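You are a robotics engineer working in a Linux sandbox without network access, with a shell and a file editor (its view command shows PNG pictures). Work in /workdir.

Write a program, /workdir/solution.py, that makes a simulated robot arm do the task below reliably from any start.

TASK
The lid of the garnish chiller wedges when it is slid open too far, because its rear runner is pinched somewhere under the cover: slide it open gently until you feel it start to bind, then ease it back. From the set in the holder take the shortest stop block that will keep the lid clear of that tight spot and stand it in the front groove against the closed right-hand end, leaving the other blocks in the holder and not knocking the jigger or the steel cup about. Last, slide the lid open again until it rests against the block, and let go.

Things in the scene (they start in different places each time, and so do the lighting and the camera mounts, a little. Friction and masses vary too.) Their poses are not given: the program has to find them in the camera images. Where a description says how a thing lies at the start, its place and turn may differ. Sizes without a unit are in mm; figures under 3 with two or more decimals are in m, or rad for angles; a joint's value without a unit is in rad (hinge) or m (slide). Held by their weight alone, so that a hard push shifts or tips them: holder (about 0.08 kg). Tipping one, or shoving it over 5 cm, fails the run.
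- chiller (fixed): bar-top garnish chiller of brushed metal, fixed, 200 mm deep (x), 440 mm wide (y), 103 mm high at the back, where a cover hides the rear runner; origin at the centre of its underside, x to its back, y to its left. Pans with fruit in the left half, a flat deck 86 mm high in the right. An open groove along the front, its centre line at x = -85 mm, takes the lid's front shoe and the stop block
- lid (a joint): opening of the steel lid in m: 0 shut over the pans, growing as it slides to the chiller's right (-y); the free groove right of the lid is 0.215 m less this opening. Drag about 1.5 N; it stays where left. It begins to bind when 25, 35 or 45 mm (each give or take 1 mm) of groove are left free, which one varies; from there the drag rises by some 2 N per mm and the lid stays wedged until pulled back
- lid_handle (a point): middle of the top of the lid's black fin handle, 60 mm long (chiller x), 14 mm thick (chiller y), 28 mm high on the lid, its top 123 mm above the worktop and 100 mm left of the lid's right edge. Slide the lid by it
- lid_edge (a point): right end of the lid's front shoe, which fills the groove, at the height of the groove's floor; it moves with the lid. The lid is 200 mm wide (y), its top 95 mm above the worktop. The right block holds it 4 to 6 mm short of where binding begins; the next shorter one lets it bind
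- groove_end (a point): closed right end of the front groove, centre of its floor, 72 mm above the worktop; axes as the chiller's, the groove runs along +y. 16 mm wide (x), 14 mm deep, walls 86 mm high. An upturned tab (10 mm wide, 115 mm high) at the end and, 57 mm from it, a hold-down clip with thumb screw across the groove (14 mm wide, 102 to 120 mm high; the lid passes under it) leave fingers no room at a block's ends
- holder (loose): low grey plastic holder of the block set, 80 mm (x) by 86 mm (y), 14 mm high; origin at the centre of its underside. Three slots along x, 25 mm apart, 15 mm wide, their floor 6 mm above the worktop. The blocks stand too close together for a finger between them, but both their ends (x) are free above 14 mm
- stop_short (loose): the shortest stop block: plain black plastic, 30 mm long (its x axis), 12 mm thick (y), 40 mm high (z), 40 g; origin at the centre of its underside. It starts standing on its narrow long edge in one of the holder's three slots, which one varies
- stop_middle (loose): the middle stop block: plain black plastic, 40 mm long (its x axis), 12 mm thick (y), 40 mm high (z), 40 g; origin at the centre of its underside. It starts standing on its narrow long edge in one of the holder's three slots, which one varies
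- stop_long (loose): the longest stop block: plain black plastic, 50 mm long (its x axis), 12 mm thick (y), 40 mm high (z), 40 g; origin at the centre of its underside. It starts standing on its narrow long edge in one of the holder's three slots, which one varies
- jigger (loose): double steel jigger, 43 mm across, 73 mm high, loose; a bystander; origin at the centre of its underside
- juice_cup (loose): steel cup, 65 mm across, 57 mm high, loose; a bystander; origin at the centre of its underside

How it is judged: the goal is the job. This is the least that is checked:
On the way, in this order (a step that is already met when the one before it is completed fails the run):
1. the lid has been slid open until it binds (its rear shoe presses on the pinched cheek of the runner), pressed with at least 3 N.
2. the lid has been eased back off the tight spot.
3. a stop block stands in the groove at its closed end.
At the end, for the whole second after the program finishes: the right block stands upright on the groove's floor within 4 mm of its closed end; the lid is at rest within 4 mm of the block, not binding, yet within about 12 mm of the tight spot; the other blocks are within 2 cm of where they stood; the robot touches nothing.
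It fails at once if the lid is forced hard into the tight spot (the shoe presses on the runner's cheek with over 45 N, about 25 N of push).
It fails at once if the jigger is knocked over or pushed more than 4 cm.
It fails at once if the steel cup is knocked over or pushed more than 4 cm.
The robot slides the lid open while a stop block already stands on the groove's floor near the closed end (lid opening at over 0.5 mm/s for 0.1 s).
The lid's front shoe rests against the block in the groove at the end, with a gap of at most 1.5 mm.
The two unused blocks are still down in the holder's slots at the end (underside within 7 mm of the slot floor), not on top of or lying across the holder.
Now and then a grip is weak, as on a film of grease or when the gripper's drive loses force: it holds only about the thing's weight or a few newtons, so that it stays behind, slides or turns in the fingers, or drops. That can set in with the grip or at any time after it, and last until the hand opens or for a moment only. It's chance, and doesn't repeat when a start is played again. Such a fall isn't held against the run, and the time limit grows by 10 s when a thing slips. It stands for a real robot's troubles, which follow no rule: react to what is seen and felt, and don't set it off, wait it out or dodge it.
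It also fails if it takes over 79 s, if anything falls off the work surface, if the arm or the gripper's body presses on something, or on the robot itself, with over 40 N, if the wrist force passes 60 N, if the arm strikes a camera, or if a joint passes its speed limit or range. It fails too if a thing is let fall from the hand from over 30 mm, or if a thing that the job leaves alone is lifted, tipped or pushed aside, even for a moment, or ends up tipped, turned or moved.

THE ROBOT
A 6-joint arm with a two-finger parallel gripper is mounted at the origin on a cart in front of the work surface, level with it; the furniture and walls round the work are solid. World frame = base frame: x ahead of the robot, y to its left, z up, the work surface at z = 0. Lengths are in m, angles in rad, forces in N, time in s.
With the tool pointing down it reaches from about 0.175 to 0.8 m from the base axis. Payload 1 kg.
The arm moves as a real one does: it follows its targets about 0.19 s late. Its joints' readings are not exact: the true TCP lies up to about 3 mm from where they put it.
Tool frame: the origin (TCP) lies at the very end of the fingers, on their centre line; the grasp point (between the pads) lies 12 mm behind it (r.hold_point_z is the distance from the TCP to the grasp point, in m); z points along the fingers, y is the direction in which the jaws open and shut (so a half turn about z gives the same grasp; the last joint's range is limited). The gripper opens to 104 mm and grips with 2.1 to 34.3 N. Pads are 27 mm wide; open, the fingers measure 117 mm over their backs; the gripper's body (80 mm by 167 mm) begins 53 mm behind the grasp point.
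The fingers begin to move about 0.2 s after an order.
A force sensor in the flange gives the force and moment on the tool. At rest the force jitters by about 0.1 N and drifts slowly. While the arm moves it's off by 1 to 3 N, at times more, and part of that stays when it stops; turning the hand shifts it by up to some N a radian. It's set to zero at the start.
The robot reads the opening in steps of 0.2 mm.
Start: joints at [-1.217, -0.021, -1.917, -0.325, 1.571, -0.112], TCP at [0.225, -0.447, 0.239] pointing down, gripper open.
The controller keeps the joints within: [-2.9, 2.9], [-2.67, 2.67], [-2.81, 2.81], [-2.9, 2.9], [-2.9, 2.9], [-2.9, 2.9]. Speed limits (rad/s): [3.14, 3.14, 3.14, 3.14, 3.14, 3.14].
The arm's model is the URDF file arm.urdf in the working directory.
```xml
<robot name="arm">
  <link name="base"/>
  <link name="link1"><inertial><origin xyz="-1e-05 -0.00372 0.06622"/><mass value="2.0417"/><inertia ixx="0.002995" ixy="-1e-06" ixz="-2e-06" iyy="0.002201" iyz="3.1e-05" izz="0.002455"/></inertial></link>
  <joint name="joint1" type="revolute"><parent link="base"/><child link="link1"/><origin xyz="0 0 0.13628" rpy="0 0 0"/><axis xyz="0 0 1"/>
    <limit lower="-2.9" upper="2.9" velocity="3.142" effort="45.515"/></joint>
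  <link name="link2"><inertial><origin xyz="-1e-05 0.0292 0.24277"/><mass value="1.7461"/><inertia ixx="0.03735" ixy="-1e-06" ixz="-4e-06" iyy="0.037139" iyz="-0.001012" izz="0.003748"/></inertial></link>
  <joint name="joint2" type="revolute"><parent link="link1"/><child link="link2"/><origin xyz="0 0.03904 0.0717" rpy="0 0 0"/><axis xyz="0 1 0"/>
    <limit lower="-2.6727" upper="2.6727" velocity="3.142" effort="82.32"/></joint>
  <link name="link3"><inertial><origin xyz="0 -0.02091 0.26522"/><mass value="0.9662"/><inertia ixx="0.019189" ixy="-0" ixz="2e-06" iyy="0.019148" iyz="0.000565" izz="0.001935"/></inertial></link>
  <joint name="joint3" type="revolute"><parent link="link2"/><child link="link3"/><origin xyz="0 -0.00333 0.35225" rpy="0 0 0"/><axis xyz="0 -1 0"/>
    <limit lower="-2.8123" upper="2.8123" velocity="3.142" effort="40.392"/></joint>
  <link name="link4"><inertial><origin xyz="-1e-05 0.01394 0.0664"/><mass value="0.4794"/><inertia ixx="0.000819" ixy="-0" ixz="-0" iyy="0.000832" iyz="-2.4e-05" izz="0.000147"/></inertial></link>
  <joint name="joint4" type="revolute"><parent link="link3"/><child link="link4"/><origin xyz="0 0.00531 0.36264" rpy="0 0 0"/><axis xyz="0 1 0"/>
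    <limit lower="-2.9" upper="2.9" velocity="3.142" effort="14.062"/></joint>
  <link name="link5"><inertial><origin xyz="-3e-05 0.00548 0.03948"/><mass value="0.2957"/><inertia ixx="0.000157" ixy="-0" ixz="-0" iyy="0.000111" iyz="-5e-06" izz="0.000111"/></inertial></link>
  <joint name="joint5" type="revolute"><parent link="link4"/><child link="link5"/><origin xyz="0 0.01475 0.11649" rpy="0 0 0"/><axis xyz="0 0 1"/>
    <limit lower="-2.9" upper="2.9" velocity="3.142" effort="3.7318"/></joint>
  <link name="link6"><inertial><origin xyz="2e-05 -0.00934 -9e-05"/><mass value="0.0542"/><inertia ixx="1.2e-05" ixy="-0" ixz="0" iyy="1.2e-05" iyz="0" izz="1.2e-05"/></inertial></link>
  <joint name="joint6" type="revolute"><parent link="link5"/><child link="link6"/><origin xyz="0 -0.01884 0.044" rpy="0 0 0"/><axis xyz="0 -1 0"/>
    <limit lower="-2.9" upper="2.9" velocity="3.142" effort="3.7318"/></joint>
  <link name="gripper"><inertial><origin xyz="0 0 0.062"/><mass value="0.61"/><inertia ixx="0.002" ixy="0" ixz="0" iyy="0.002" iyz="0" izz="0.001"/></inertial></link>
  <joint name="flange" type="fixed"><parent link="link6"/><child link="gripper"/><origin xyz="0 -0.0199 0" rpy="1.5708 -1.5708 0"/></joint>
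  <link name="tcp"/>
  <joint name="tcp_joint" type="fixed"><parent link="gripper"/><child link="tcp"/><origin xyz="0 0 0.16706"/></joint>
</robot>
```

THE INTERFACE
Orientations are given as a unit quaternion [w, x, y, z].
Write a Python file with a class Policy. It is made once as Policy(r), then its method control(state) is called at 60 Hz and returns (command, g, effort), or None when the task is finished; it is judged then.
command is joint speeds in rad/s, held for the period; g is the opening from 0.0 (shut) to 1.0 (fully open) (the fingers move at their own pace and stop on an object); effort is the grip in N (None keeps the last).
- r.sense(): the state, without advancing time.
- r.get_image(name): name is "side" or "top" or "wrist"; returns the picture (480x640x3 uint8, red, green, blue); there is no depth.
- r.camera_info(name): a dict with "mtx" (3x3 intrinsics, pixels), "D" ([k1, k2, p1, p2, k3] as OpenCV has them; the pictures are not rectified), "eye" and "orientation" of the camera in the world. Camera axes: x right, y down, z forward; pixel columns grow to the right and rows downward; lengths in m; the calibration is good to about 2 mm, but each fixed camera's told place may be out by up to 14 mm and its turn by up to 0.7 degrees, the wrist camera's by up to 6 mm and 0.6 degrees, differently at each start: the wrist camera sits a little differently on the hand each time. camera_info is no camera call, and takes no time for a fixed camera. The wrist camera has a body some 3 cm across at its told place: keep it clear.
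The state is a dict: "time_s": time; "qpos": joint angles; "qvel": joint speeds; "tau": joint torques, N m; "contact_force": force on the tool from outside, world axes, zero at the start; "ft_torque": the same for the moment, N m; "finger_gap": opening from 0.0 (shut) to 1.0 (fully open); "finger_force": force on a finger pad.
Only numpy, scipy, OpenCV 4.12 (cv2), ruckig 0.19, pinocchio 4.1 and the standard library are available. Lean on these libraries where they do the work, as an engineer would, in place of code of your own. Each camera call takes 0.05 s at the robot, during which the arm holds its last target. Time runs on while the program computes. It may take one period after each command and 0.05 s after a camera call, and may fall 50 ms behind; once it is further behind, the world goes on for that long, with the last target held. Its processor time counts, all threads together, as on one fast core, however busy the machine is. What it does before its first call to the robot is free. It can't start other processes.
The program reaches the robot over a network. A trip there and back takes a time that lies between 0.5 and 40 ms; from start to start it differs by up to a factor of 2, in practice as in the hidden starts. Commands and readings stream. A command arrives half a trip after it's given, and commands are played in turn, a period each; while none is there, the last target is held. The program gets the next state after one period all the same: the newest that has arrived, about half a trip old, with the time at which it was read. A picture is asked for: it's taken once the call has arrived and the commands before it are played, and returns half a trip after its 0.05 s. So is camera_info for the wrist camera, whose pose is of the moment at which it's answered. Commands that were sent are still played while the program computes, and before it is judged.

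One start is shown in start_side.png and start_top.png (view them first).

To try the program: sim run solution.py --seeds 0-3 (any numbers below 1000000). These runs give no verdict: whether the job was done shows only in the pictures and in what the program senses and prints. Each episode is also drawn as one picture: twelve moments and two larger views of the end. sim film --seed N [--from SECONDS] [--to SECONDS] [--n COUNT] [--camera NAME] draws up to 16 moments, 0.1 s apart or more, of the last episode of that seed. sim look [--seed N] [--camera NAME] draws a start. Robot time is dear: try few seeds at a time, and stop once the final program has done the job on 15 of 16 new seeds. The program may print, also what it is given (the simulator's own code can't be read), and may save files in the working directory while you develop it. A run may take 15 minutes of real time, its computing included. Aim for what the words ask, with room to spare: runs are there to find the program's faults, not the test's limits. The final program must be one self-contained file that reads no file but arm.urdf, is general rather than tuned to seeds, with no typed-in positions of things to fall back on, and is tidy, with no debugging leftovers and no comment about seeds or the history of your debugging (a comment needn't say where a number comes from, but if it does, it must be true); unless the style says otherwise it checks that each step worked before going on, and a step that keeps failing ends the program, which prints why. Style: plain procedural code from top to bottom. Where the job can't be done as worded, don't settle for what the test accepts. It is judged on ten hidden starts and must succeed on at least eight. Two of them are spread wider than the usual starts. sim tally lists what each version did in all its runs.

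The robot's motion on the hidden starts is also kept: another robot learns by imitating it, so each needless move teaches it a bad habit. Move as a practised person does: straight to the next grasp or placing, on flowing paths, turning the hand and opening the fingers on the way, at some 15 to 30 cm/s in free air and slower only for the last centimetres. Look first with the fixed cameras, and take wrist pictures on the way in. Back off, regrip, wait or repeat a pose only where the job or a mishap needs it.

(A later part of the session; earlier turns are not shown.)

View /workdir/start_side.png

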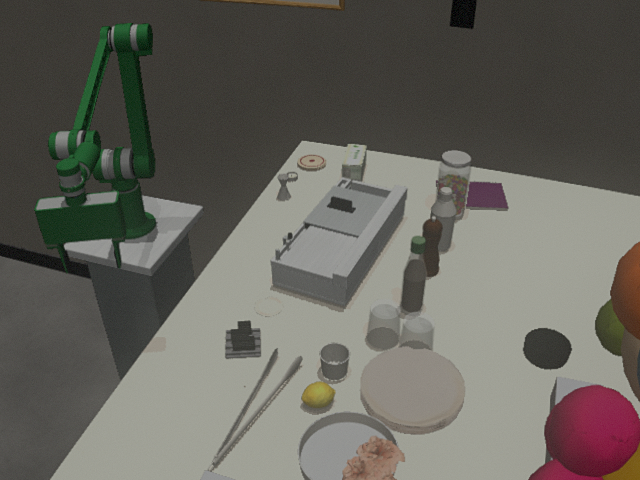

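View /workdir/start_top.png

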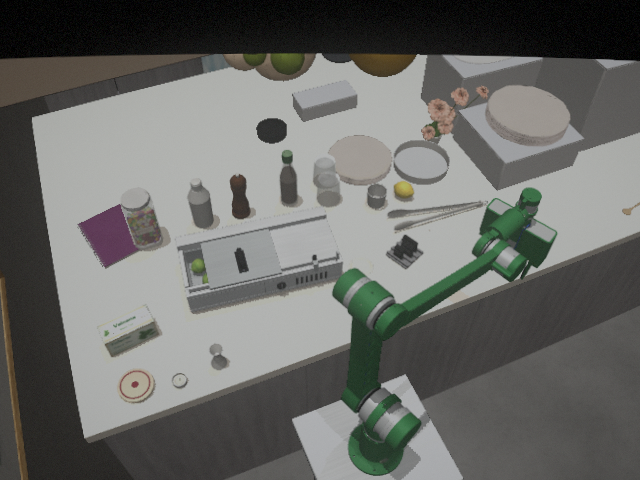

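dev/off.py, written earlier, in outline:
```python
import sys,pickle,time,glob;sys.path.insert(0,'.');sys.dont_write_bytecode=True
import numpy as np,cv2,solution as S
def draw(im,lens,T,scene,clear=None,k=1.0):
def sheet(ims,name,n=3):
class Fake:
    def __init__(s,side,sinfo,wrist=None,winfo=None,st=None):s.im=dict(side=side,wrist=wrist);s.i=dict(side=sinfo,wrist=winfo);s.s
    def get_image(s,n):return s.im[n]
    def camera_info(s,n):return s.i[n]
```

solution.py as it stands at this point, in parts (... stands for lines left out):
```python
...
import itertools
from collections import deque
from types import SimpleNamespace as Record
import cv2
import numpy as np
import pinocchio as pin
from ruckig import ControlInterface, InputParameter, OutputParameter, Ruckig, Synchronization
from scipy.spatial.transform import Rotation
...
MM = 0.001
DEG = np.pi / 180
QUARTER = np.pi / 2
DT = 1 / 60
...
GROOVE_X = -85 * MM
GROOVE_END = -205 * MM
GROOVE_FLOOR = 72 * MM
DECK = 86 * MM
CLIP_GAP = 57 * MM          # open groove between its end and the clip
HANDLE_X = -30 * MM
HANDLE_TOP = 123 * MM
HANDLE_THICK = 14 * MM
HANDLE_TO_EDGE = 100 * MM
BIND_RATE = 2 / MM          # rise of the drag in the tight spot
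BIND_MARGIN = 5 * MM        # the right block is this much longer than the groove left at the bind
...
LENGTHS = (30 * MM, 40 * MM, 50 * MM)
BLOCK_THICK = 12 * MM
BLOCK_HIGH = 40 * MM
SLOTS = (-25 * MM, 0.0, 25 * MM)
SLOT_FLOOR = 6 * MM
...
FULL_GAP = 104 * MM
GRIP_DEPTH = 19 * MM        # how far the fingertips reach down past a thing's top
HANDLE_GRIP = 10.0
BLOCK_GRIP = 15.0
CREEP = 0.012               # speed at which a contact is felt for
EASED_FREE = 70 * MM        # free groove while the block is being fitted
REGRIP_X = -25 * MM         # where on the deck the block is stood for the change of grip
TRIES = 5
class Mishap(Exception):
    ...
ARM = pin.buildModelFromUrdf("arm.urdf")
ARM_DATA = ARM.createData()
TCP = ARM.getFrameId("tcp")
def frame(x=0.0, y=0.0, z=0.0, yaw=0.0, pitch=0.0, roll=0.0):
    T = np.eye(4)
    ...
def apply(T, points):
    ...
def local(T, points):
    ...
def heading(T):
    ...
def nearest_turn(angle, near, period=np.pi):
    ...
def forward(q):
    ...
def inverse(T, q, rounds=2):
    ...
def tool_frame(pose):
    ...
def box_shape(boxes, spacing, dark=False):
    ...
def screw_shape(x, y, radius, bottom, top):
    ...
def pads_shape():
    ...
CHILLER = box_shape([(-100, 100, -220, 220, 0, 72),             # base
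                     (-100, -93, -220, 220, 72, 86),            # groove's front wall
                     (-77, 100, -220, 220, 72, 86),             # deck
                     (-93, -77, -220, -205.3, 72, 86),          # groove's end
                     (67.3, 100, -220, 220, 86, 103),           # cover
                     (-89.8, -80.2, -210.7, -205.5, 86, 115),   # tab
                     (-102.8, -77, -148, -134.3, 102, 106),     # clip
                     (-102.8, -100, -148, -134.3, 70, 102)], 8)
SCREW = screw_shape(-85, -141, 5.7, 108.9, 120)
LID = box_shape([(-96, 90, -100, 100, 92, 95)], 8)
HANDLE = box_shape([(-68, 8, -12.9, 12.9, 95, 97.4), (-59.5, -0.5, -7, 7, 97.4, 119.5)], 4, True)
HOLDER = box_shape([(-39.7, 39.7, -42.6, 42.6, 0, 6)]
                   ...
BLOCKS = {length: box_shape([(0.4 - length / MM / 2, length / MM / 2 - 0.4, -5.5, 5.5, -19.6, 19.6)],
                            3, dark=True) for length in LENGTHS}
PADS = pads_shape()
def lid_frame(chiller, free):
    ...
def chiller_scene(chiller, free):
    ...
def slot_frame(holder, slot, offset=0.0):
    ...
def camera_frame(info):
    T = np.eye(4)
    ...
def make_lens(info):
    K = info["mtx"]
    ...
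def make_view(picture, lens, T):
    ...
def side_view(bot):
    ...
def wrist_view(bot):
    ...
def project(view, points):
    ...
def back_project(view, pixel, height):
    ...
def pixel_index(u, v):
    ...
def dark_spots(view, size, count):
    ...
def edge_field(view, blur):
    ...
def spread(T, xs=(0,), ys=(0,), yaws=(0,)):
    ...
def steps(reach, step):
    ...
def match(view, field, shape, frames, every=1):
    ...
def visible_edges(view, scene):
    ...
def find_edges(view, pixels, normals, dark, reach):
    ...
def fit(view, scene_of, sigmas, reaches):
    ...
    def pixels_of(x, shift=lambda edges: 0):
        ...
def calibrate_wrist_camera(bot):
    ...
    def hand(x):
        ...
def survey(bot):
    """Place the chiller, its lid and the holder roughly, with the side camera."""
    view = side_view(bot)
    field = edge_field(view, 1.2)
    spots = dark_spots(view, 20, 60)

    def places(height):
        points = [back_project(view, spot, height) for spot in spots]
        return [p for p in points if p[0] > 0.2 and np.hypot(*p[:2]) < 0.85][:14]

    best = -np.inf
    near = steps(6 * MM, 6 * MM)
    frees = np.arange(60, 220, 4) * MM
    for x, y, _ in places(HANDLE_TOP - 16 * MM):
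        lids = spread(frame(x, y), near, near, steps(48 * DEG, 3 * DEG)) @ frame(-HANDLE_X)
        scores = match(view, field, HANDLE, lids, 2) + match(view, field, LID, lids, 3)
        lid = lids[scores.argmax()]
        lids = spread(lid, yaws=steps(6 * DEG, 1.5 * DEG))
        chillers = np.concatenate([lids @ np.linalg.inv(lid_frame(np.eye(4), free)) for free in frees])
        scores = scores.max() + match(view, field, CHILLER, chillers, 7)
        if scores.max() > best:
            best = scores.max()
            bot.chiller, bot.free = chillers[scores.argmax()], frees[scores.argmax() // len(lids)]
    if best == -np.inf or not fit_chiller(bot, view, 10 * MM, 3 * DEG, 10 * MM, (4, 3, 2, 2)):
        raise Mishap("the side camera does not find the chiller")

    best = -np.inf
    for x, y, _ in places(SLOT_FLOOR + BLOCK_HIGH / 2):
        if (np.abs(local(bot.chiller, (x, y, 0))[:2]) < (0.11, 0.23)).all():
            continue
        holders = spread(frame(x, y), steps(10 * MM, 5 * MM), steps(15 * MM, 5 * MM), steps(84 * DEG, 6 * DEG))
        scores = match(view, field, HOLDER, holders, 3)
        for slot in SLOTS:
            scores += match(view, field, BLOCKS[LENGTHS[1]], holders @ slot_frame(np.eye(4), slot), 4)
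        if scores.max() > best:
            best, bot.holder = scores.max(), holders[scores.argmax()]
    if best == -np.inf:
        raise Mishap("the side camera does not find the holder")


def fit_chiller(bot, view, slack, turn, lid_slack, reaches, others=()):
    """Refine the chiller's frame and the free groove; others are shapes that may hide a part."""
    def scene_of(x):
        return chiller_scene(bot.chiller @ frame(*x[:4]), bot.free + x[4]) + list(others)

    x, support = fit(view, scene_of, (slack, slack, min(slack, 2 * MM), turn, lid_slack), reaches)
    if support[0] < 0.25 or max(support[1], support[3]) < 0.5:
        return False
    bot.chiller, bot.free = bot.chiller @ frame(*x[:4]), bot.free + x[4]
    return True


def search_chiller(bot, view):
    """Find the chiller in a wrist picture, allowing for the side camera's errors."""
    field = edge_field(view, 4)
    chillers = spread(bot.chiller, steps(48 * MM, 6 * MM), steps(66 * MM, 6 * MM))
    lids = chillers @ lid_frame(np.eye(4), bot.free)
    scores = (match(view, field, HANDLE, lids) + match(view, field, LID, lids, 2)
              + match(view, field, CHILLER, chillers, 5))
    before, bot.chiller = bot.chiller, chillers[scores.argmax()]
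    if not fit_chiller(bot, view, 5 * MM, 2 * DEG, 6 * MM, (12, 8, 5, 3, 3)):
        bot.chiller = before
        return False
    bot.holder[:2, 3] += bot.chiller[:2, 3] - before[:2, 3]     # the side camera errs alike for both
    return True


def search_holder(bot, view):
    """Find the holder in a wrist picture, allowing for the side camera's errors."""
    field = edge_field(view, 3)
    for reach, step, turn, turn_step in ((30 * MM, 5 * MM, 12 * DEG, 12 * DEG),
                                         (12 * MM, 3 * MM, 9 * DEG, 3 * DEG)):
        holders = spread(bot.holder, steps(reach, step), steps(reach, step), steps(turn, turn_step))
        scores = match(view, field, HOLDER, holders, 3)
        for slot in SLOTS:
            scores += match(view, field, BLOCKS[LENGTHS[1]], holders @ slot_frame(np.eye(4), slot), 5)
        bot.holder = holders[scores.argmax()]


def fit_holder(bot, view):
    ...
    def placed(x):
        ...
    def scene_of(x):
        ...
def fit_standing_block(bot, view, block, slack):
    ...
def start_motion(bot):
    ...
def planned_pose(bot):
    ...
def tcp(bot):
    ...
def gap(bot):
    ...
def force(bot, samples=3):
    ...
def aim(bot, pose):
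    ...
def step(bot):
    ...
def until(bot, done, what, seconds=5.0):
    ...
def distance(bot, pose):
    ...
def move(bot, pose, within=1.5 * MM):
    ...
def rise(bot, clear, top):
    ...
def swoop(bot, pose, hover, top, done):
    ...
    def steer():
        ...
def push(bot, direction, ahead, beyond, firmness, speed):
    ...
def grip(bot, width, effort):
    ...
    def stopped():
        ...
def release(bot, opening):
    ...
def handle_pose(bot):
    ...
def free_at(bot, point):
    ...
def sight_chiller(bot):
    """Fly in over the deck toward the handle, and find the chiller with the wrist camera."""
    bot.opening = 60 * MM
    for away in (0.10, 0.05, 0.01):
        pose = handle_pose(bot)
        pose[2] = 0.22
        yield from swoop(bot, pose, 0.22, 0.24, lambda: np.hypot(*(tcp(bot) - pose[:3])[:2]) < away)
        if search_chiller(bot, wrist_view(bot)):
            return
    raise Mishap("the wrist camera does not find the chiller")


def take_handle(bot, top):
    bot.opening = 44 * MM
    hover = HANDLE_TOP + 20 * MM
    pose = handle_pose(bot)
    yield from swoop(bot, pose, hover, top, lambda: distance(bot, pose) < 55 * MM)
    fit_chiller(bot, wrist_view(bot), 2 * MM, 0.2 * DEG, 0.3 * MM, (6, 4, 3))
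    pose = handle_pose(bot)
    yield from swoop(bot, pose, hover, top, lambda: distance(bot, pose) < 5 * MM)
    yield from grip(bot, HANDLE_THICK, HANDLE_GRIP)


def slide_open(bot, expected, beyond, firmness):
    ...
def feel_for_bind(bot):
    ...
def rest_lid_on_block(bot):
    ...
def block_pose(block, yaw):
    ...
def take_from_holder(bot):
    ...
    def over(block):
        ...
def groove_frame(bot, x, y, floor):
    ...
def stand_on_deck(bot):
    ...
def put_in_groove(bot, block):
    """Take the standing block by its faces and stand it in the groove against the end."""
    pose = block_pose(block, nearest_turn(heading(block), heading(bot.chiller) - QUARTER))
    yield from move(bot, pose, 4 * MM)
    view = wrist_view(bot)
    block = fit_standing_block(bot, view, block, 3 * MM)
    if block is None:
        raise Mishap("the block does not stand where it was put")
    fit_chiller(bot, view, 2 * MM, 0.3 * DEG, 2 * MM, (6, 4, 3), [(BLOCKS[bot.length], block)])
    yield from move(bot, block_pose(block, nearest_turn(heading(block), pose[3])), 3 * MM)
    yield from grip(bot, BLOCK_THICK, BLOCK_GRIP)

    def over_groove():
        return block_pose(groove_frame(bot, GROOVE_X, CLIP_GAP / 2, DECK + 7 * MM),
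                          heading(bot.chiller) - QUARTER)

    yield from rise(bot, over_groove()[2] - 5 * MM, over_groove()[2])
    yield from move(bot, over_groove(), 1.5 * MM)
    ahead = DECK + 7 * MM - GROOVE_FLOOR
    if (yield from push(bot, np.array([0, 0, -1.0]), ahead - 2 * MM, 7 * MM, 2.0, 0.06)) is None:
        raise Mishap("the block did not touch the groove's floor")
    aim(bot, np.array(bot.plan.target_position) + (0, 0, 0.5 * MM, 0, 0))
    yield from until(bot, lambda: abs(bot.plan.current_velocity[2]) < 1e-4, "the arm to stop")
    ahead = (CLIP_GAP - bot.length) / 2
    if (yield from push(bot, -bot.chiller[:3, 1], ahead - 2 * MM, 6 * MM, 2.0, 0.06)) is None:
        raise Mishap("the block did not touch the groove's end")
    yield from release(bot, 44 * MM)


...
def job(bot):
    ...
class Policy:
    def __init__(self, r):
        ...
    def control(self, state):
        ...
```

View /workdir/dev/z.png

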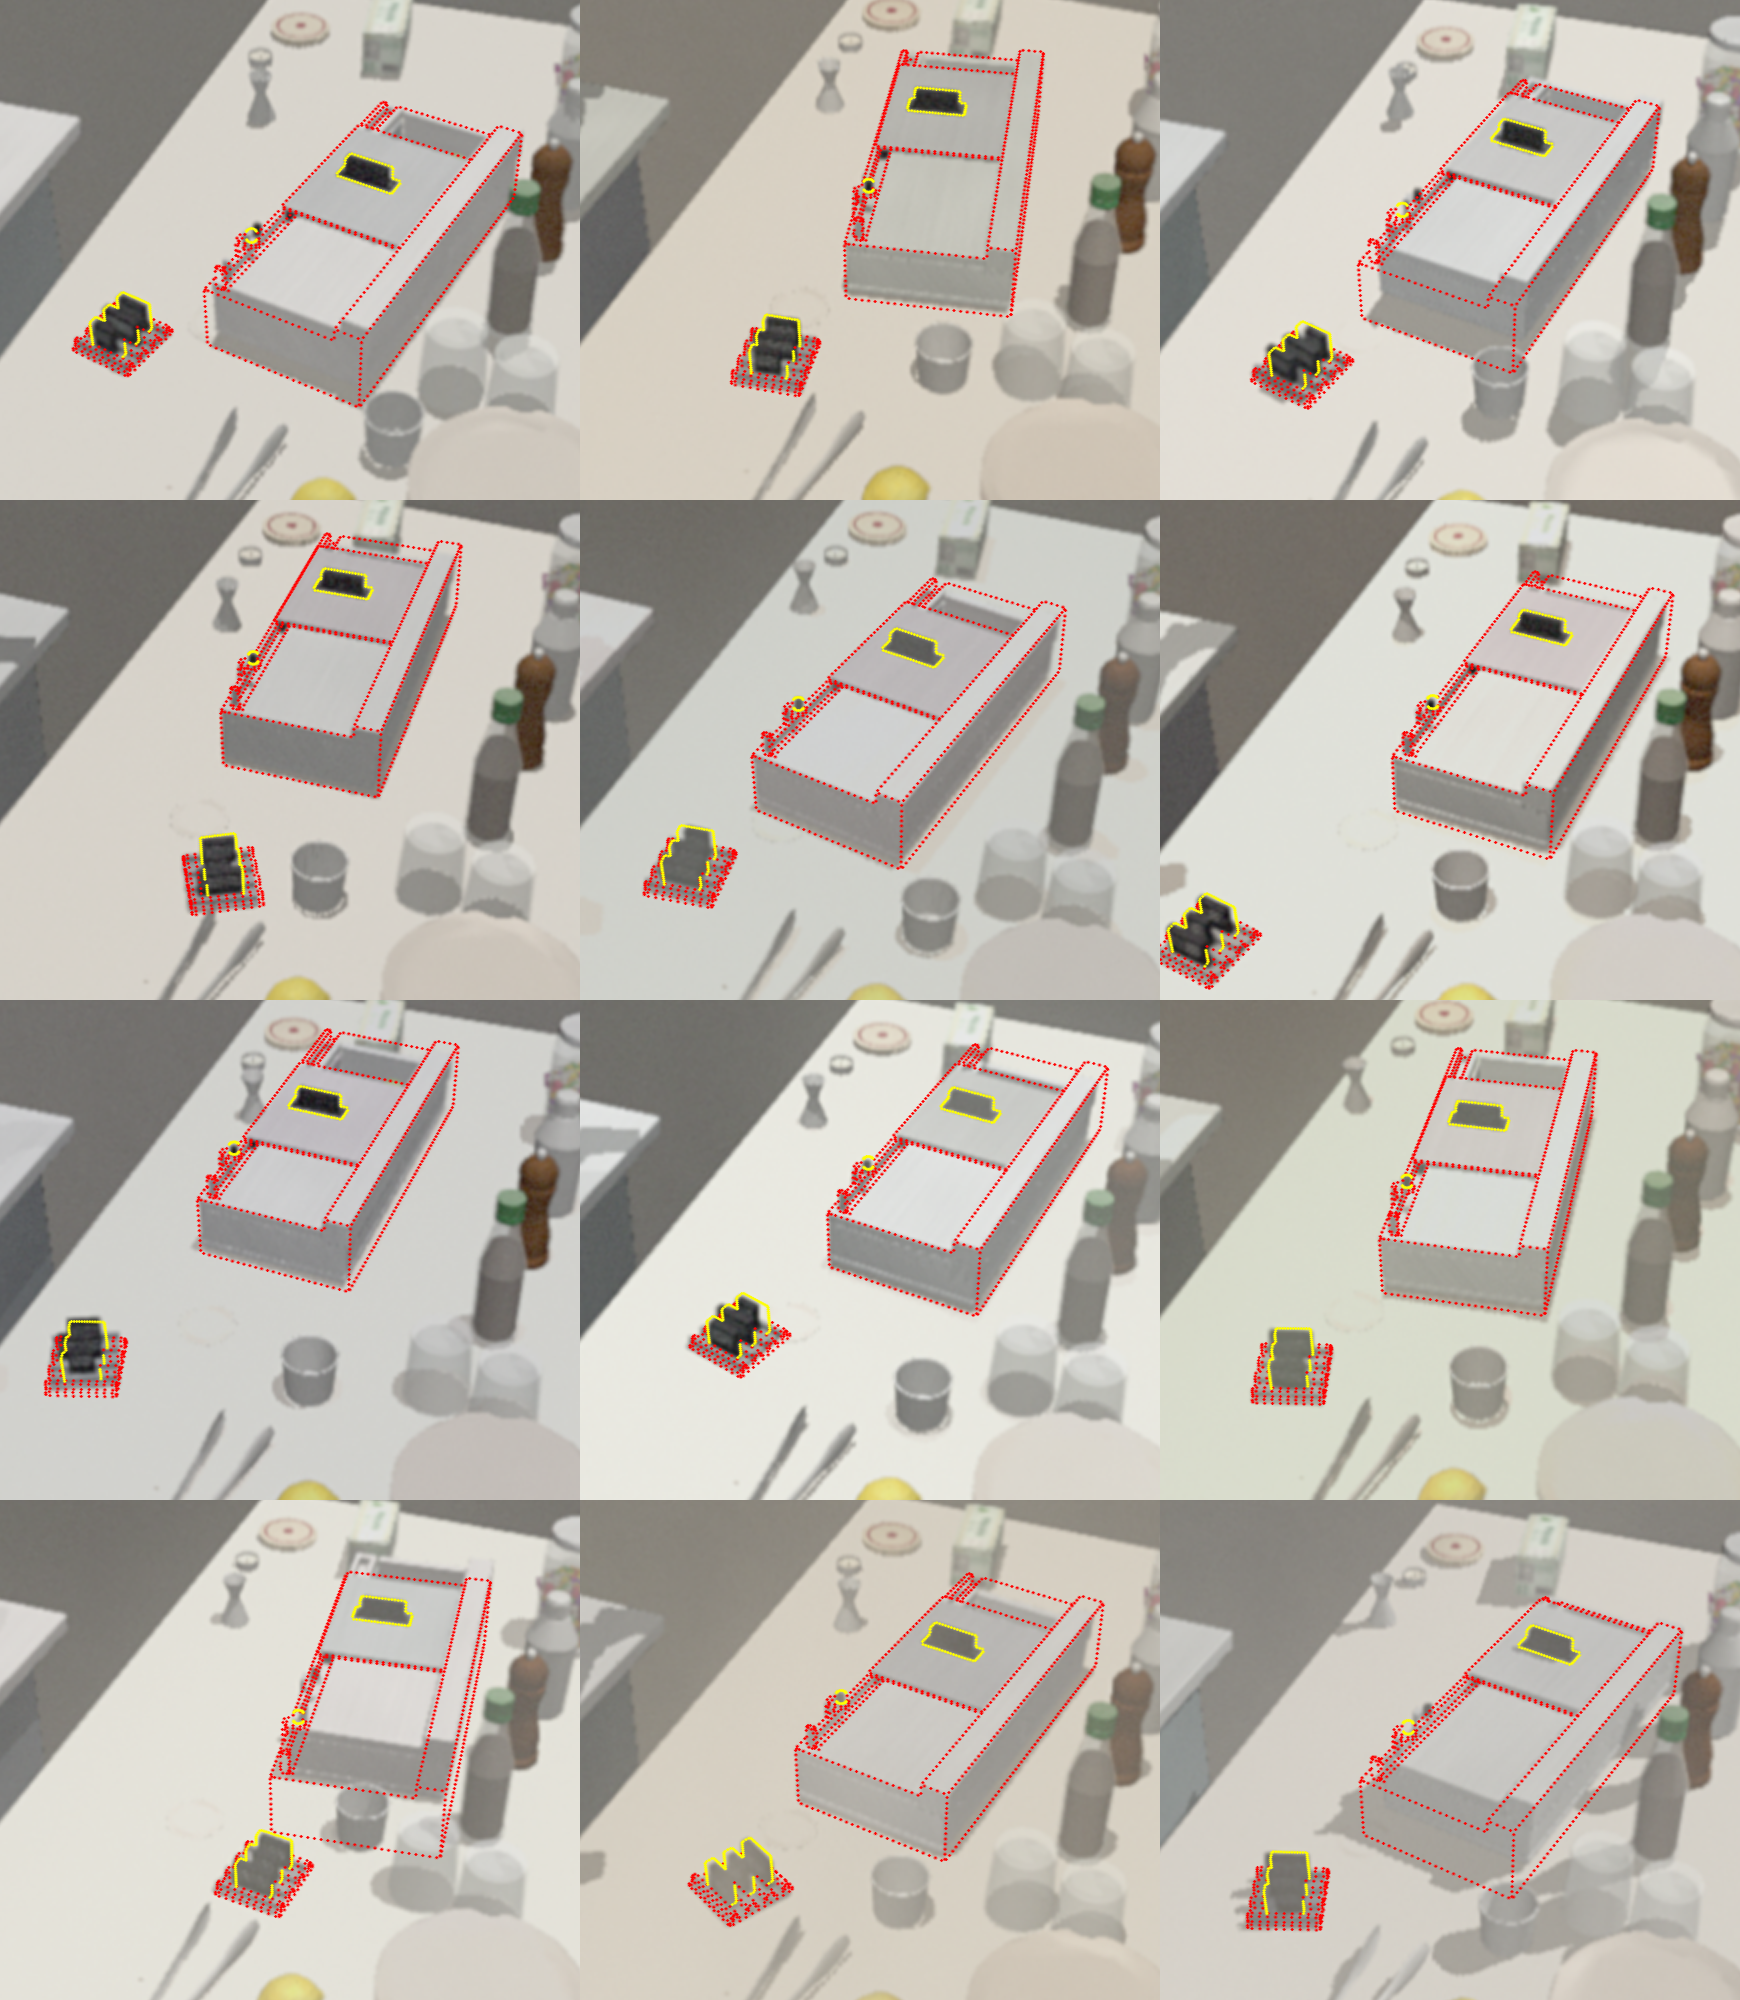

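```bash
cd /workdir; python3 - <<'E'
s=open('solution.py').read()
a=s.index("    best = -np.inf\n    near = steps(6");b=s.index("    best = -np.inf\n    for x, y, _ in places(SLOT_FLOOR")
s=s[:a]+'''    best = -np.inf
    near = steps(6 * MM, 6 * MM)
    bot.free = 0.15
    for x, y, _ in places(HANDLE_TOP - 16 * MM):
        lids = spread(frame(x, y), near, near, steps(48 * DEG, 3 * DEG)) @ frame(-HANDLE_X)
        chillers = lids @ np.linalg.inv(lid_frame(np.eye(4), bot.free))
        scores = (match(view, field, HANDLE, lids, 2) / 2 + match(view, field, LID, lids, 3)
                  + match(view, field, CHILLER, chillers, 11))
        if scores.max() > best:
            best, bot.chiller = scores.max(), chillers[scores.argmax()]
    if best == -np.inf:
        raise Mishap("the side camera does not find the lid")
    search_opening(bot, view, field, steps(4.5 * DEG, 1.5 * DEG))
    if fit_chiller(bot, view, 10 * MM, 3 * DEG, 10 * MM, (4, 3, 2, 2), needs=(HANDLE,)) is False:
        raise Mishap("the side camera does not find the chiller")

'''.replace(" is False:",":").replace("if fit_ch","if not fit_ch")+s[b:]
a=s.index("def fit_chiller");b=s.index("def search_holder")
s=s[:a]+'''def search_opening(bot, view, field, yaws):
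    """With the lid kept where it was found, slide the rest of the chiller to where it fits best."""
    body = Record(edges=visible_edges(view, chiller_scene(bot.chiller, bot.free))[0], dark=False)
    frees = np.arange(20, 220, 3) * MM
    lids = spread(lid_frame(bot.chiller, bot.free) @ frame(HANDLE_X), yaws=yaws) @ frame(-HANDLE_X)
    chillers = np.concatenate([lids @ np.linalg.inv(lid_frame(np.eye(4), free)) for free in frees])
    best = (match(view, field, body, chillers) + 3 * match(view, field, SCREW, chillers)).argmax()
    bot.chiller, bot.free = chillers[best], frees[best // len(lids)]


def fit_chiller(bot, view, slack, turn, lid_slack, reaches, needs, others=()):
    """Refine the chiller's frame and the free groove, if the black parts it needs are seen."""
    def scene_of(x):
        return chiller_scene(bot.chiller @ frame(*x[:4]), bot.free + x[4]) + list(others)

    x, support = fit(view, scene_of, (slack, slack, min(slack, 2 * MM), turn, lid_slack), reaches)
    seen = [shape for (shape, _), share in zip(scene_of(x), support) if share > 0.5]
    if support[0] < 0.2 or not all(any(shape is other for other in seen) for shape in needs):
        return False
    bot.chiller, bot.free = bot.chiller @ frame(*x[:4]), bot.free + x[4]
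    return True


def search_chiller(bot, view):
    """Find the chiller in a wrist picture, allowing for the side camera's errors."""
    field = edge_field(view, 3)
    chiller, free = bot.chiller, bot.free
    chillers = spread(chiller, steps(48 * MM, 4 * MM), steps(68 * MM, 4 * MM))
    lids = chillers @ lid_frame(np.eye(4), free)
    scores = match(view, field, HANDLE, lids, 2) + match(view, field, LID, lids, 3)
    bot.chiller = chillers[scores.argmax()]
    shift = bot.chiller[:2, 3] - chiller[:2, 3]
    search_opening(bot, view, field, (0,))
    if not fit_chiller(bot, view, 5 * MM, 2 * DEG, 6 * MM, (10, 7, 4, 3), needs=(HANDLE, SCREW)):
        bot.chiller, bot.free = chiller, free
        return False
    bot.holder[:2, 3] += shift      # the side camera errs alike for both
    return True


'''+s[b:]
s=s.replace("0.3 * MM, (6, 4, 3))","0.3 * MM, (6, 4, 3), needs=(HANDLE,))")
s=s.replace("(6, 4, 3), [(BLOCKS[bot.length], block)])","(6, 4, 3), (), [(BLOCKS[bot.length], block)])")
s=s.replace("for away in (0.10, 0.05, 0.01)","for away in (0.13, 0.08, 0.04)")
open('solution.py','w').write(s)
E
cat > dev/an.py <<'E'
import sys,glob,os;sys.path.insert(0,'dev')
from off import *
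def load(k):
    fs=sorted(glob.glob('dev/d/r_*.pkl'),key=os.path.getmtime)
    return pickle.load(open(fs[int(k)] if len(k)<4 else f'dev/d/r_{k}.pkl','rb'))
def phases(R):
    w=None
    for l in R['log']:
        if l['w']!=w: w=l['w'];print('%6.2f'%l['st']['time_s'],w,(S.forward(l['st']['qpos'])[:3,3]*1000).round(1),l['st']['contact_force'].round(1),'gap %.1f'%(l['st']['finger_gap']*104))
    print('slow ticks',[(round(l['st']['time_s'],1),round(l['ms'])) for l in R['log'] if l['ms']>10])
def fits(R,name='dev/z.png',n=3,sel=None):
    ims=[]
    for i,f in enumerate(R['fits']):
        cam,im,a,b=R['pics'][f['pic']];print(i,f['who'],'t %.2f'%a['time_s'],'x',f['x']*1000,'sup',f['sup'],round(f['ms']))
        if name and (sel is None or i in sel):
            o=draw(im,S.make_lens(R[cam]),f['T'],f['scene'],f['clear']);cv2.putText(o,'%d %s'%(i,f['who']),(8,24),0,.8,(255,0,0),2);ims.append(o)
    if name:sheet(ims,name,n)
def trace(R,t0,t1,k=2):
    C=R['bot']['chiller']
    for l in R['log'][::k]:
        st=l['st']
        if t0<=st['time_s']<=t1:
            p=S.local(C,S.forward(st['qpos'])[:3,3])*1000;r=S.local(C,l['ref'][:3])*1000
            print('%6.2f'%st['time_s'],p.round(1),'ref',r.round(1),'F',(st['contact_force']@C[:3,:3]).round(1),'gap %.1f %.1f'%(st['finger_gap']*104,st['finger_force']),l['w'].split('/')[-1])
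if __name__=='__main__':
    R=load(sys.argv[1])
    if len(sys.argv)>2:trace(R,*map(float,sys.argv[2:4]),*map(int,sys.argv[4:]))
    else:phases(R);fits(R)
E
export OMP_NUM_THREADS=1 OPENBLAS_NUM_THREADS=1; python3 dev/off.py; cp dev/z.png dev/z2.png; sim run dev/rec.py --seeds 0; python3 dev/an.py -1
```

View /workdir/dev/z.png

```text
0.06176346499999996
[-1.76 -2.04  1.19] [0.33 0.33 0.07] [-2.14 -1.89  1.12  0.32  0.46  0.16] err at tip [array([-0.12, -0.  ,  0.02]), array([-0.21, -0.11, 50.02])]
0.05561246799999997
[ 4.86 -0.75  0.65] [0.2  0.06 0.1 ] [ 4.6  -0.86  0.54  0.2   0.14  0.14] err at tip [array([-0.24,  0.03,  0.04]), array([-0.28, -0.04, 50.04])]
0 0.34 [666.13 -58.5   -1.03] -10.184596211972483 134.87185560349178 [ 431.05 -301.66] -12.0
1 0.33 [622.28  58.78   0.35] 9.94853648020795 173.71152499613785 [ 526.48 -306.98] 6.000000000000001
2 0.39 [637.79   7.61  -0.94] -8.398257644867313 140.29406228072216 [ 473.78 -339.48] -12.0
3 0.37 [582.32  88.21   0.33] 1.9123702908782068 174.8149568550677 [ 566.56 -324.83] 30.000000000000004
4 0.35 [605.91 -32.4   -0.14] -10.534790729833341 144.82480680788092 [ 441.85 -355.79] 6.000000000000001
5 0.38 [650.44   4.14  -1.4 ] -4.235140512174492 176.00190083582265 [ 424.44 -476.92] -12.0
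6 0.31 [561.58  95.55  -1.53] -2.393081168549116 113.1795243237468 [ 411.65 -356.31] 18.0
7 0.34 [648.57  79.31  -0.72] -7.3760012275629805 152.76927445519786 [ 472.45 -288.08] -18.0
8 0.38 [577.77  47.39   0.4 ] 7.729245999708084 134.7975623626685 [ 466.17 -348.85] 18.0
9 0.35 [650.3   94.79  -2.6 ] 6.488262994008639 129.08498131144464 [ 609.84 -306.13] -6.000000000000001
10 0.38 [649.72  -4.56   0.64] -10.703750674349749 145.12792473690365 [ 503.76 -355.52] -30.000000000000004
11 0.4 [666.01 -22.09  -0.65] -11.618795948224749 164.93347382072852 [ 478.45 -384.93] 18.0
seed 0: ran (16.83 s, 0.23 s of it while the program computed)
  peaks (forces smoothed over 0.04 s; joint_speed as a share of its limit): {'wrist_N': 21.3, 'joint_speed': 0.23}
  printed:
    stopping: gave up waiting for the arm to arrive
    rec r_981803
seed 0 drawn, picture: /workdir/pics/film_5_0.png
1 run
  0.00 sight_chiller/swoop [ 224.1 -444.5  235.1] [0. 0. 0.] gap 104.0
  2.23 take_handle/swoop [543.5 -79.2 243.4] [-7.6 -0.8  0.4] gap 60.0
  4.33 take_handle/grip [634.2  11.2 106.5] [-8.7 -2.4 -0.3] gap 44.0
  4.74 feel_for_bind/slide_open/push [634.1  11.2 106.4] [-10.2  -2.7   1.2] gap 13.9
 10.51 feel_for_bind/move [ 611.1 -107.9  106.1] [ 0.4 16.8 -0.2] gap 17.1
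slow ticks [(0.0, 487), (2.2, 82), (3.1, 30)]
0 calibrate_wrist_camera t 0.01 x [ 0.76  0.06 -1.63 -5.72 -5.75 -1.56] sup [0.99] 12
1 fit_chiller t 0.12 x [-1.17 -0.2   1.18 -2.6   1.26] sup [0.57 1.   0.98 1.  ] 16
2 fit_chiller t 2.23 x [-0.85 -0.53 -1.8  -8.09  1.4 ] sup [0.71 1.   0.96 1.  ] 8
3 fit_chiller t 3.11 x [-0.14  0.13 -0.37  1.34  0.  ] sup [0.86 0.   1.   0.94] 8
```

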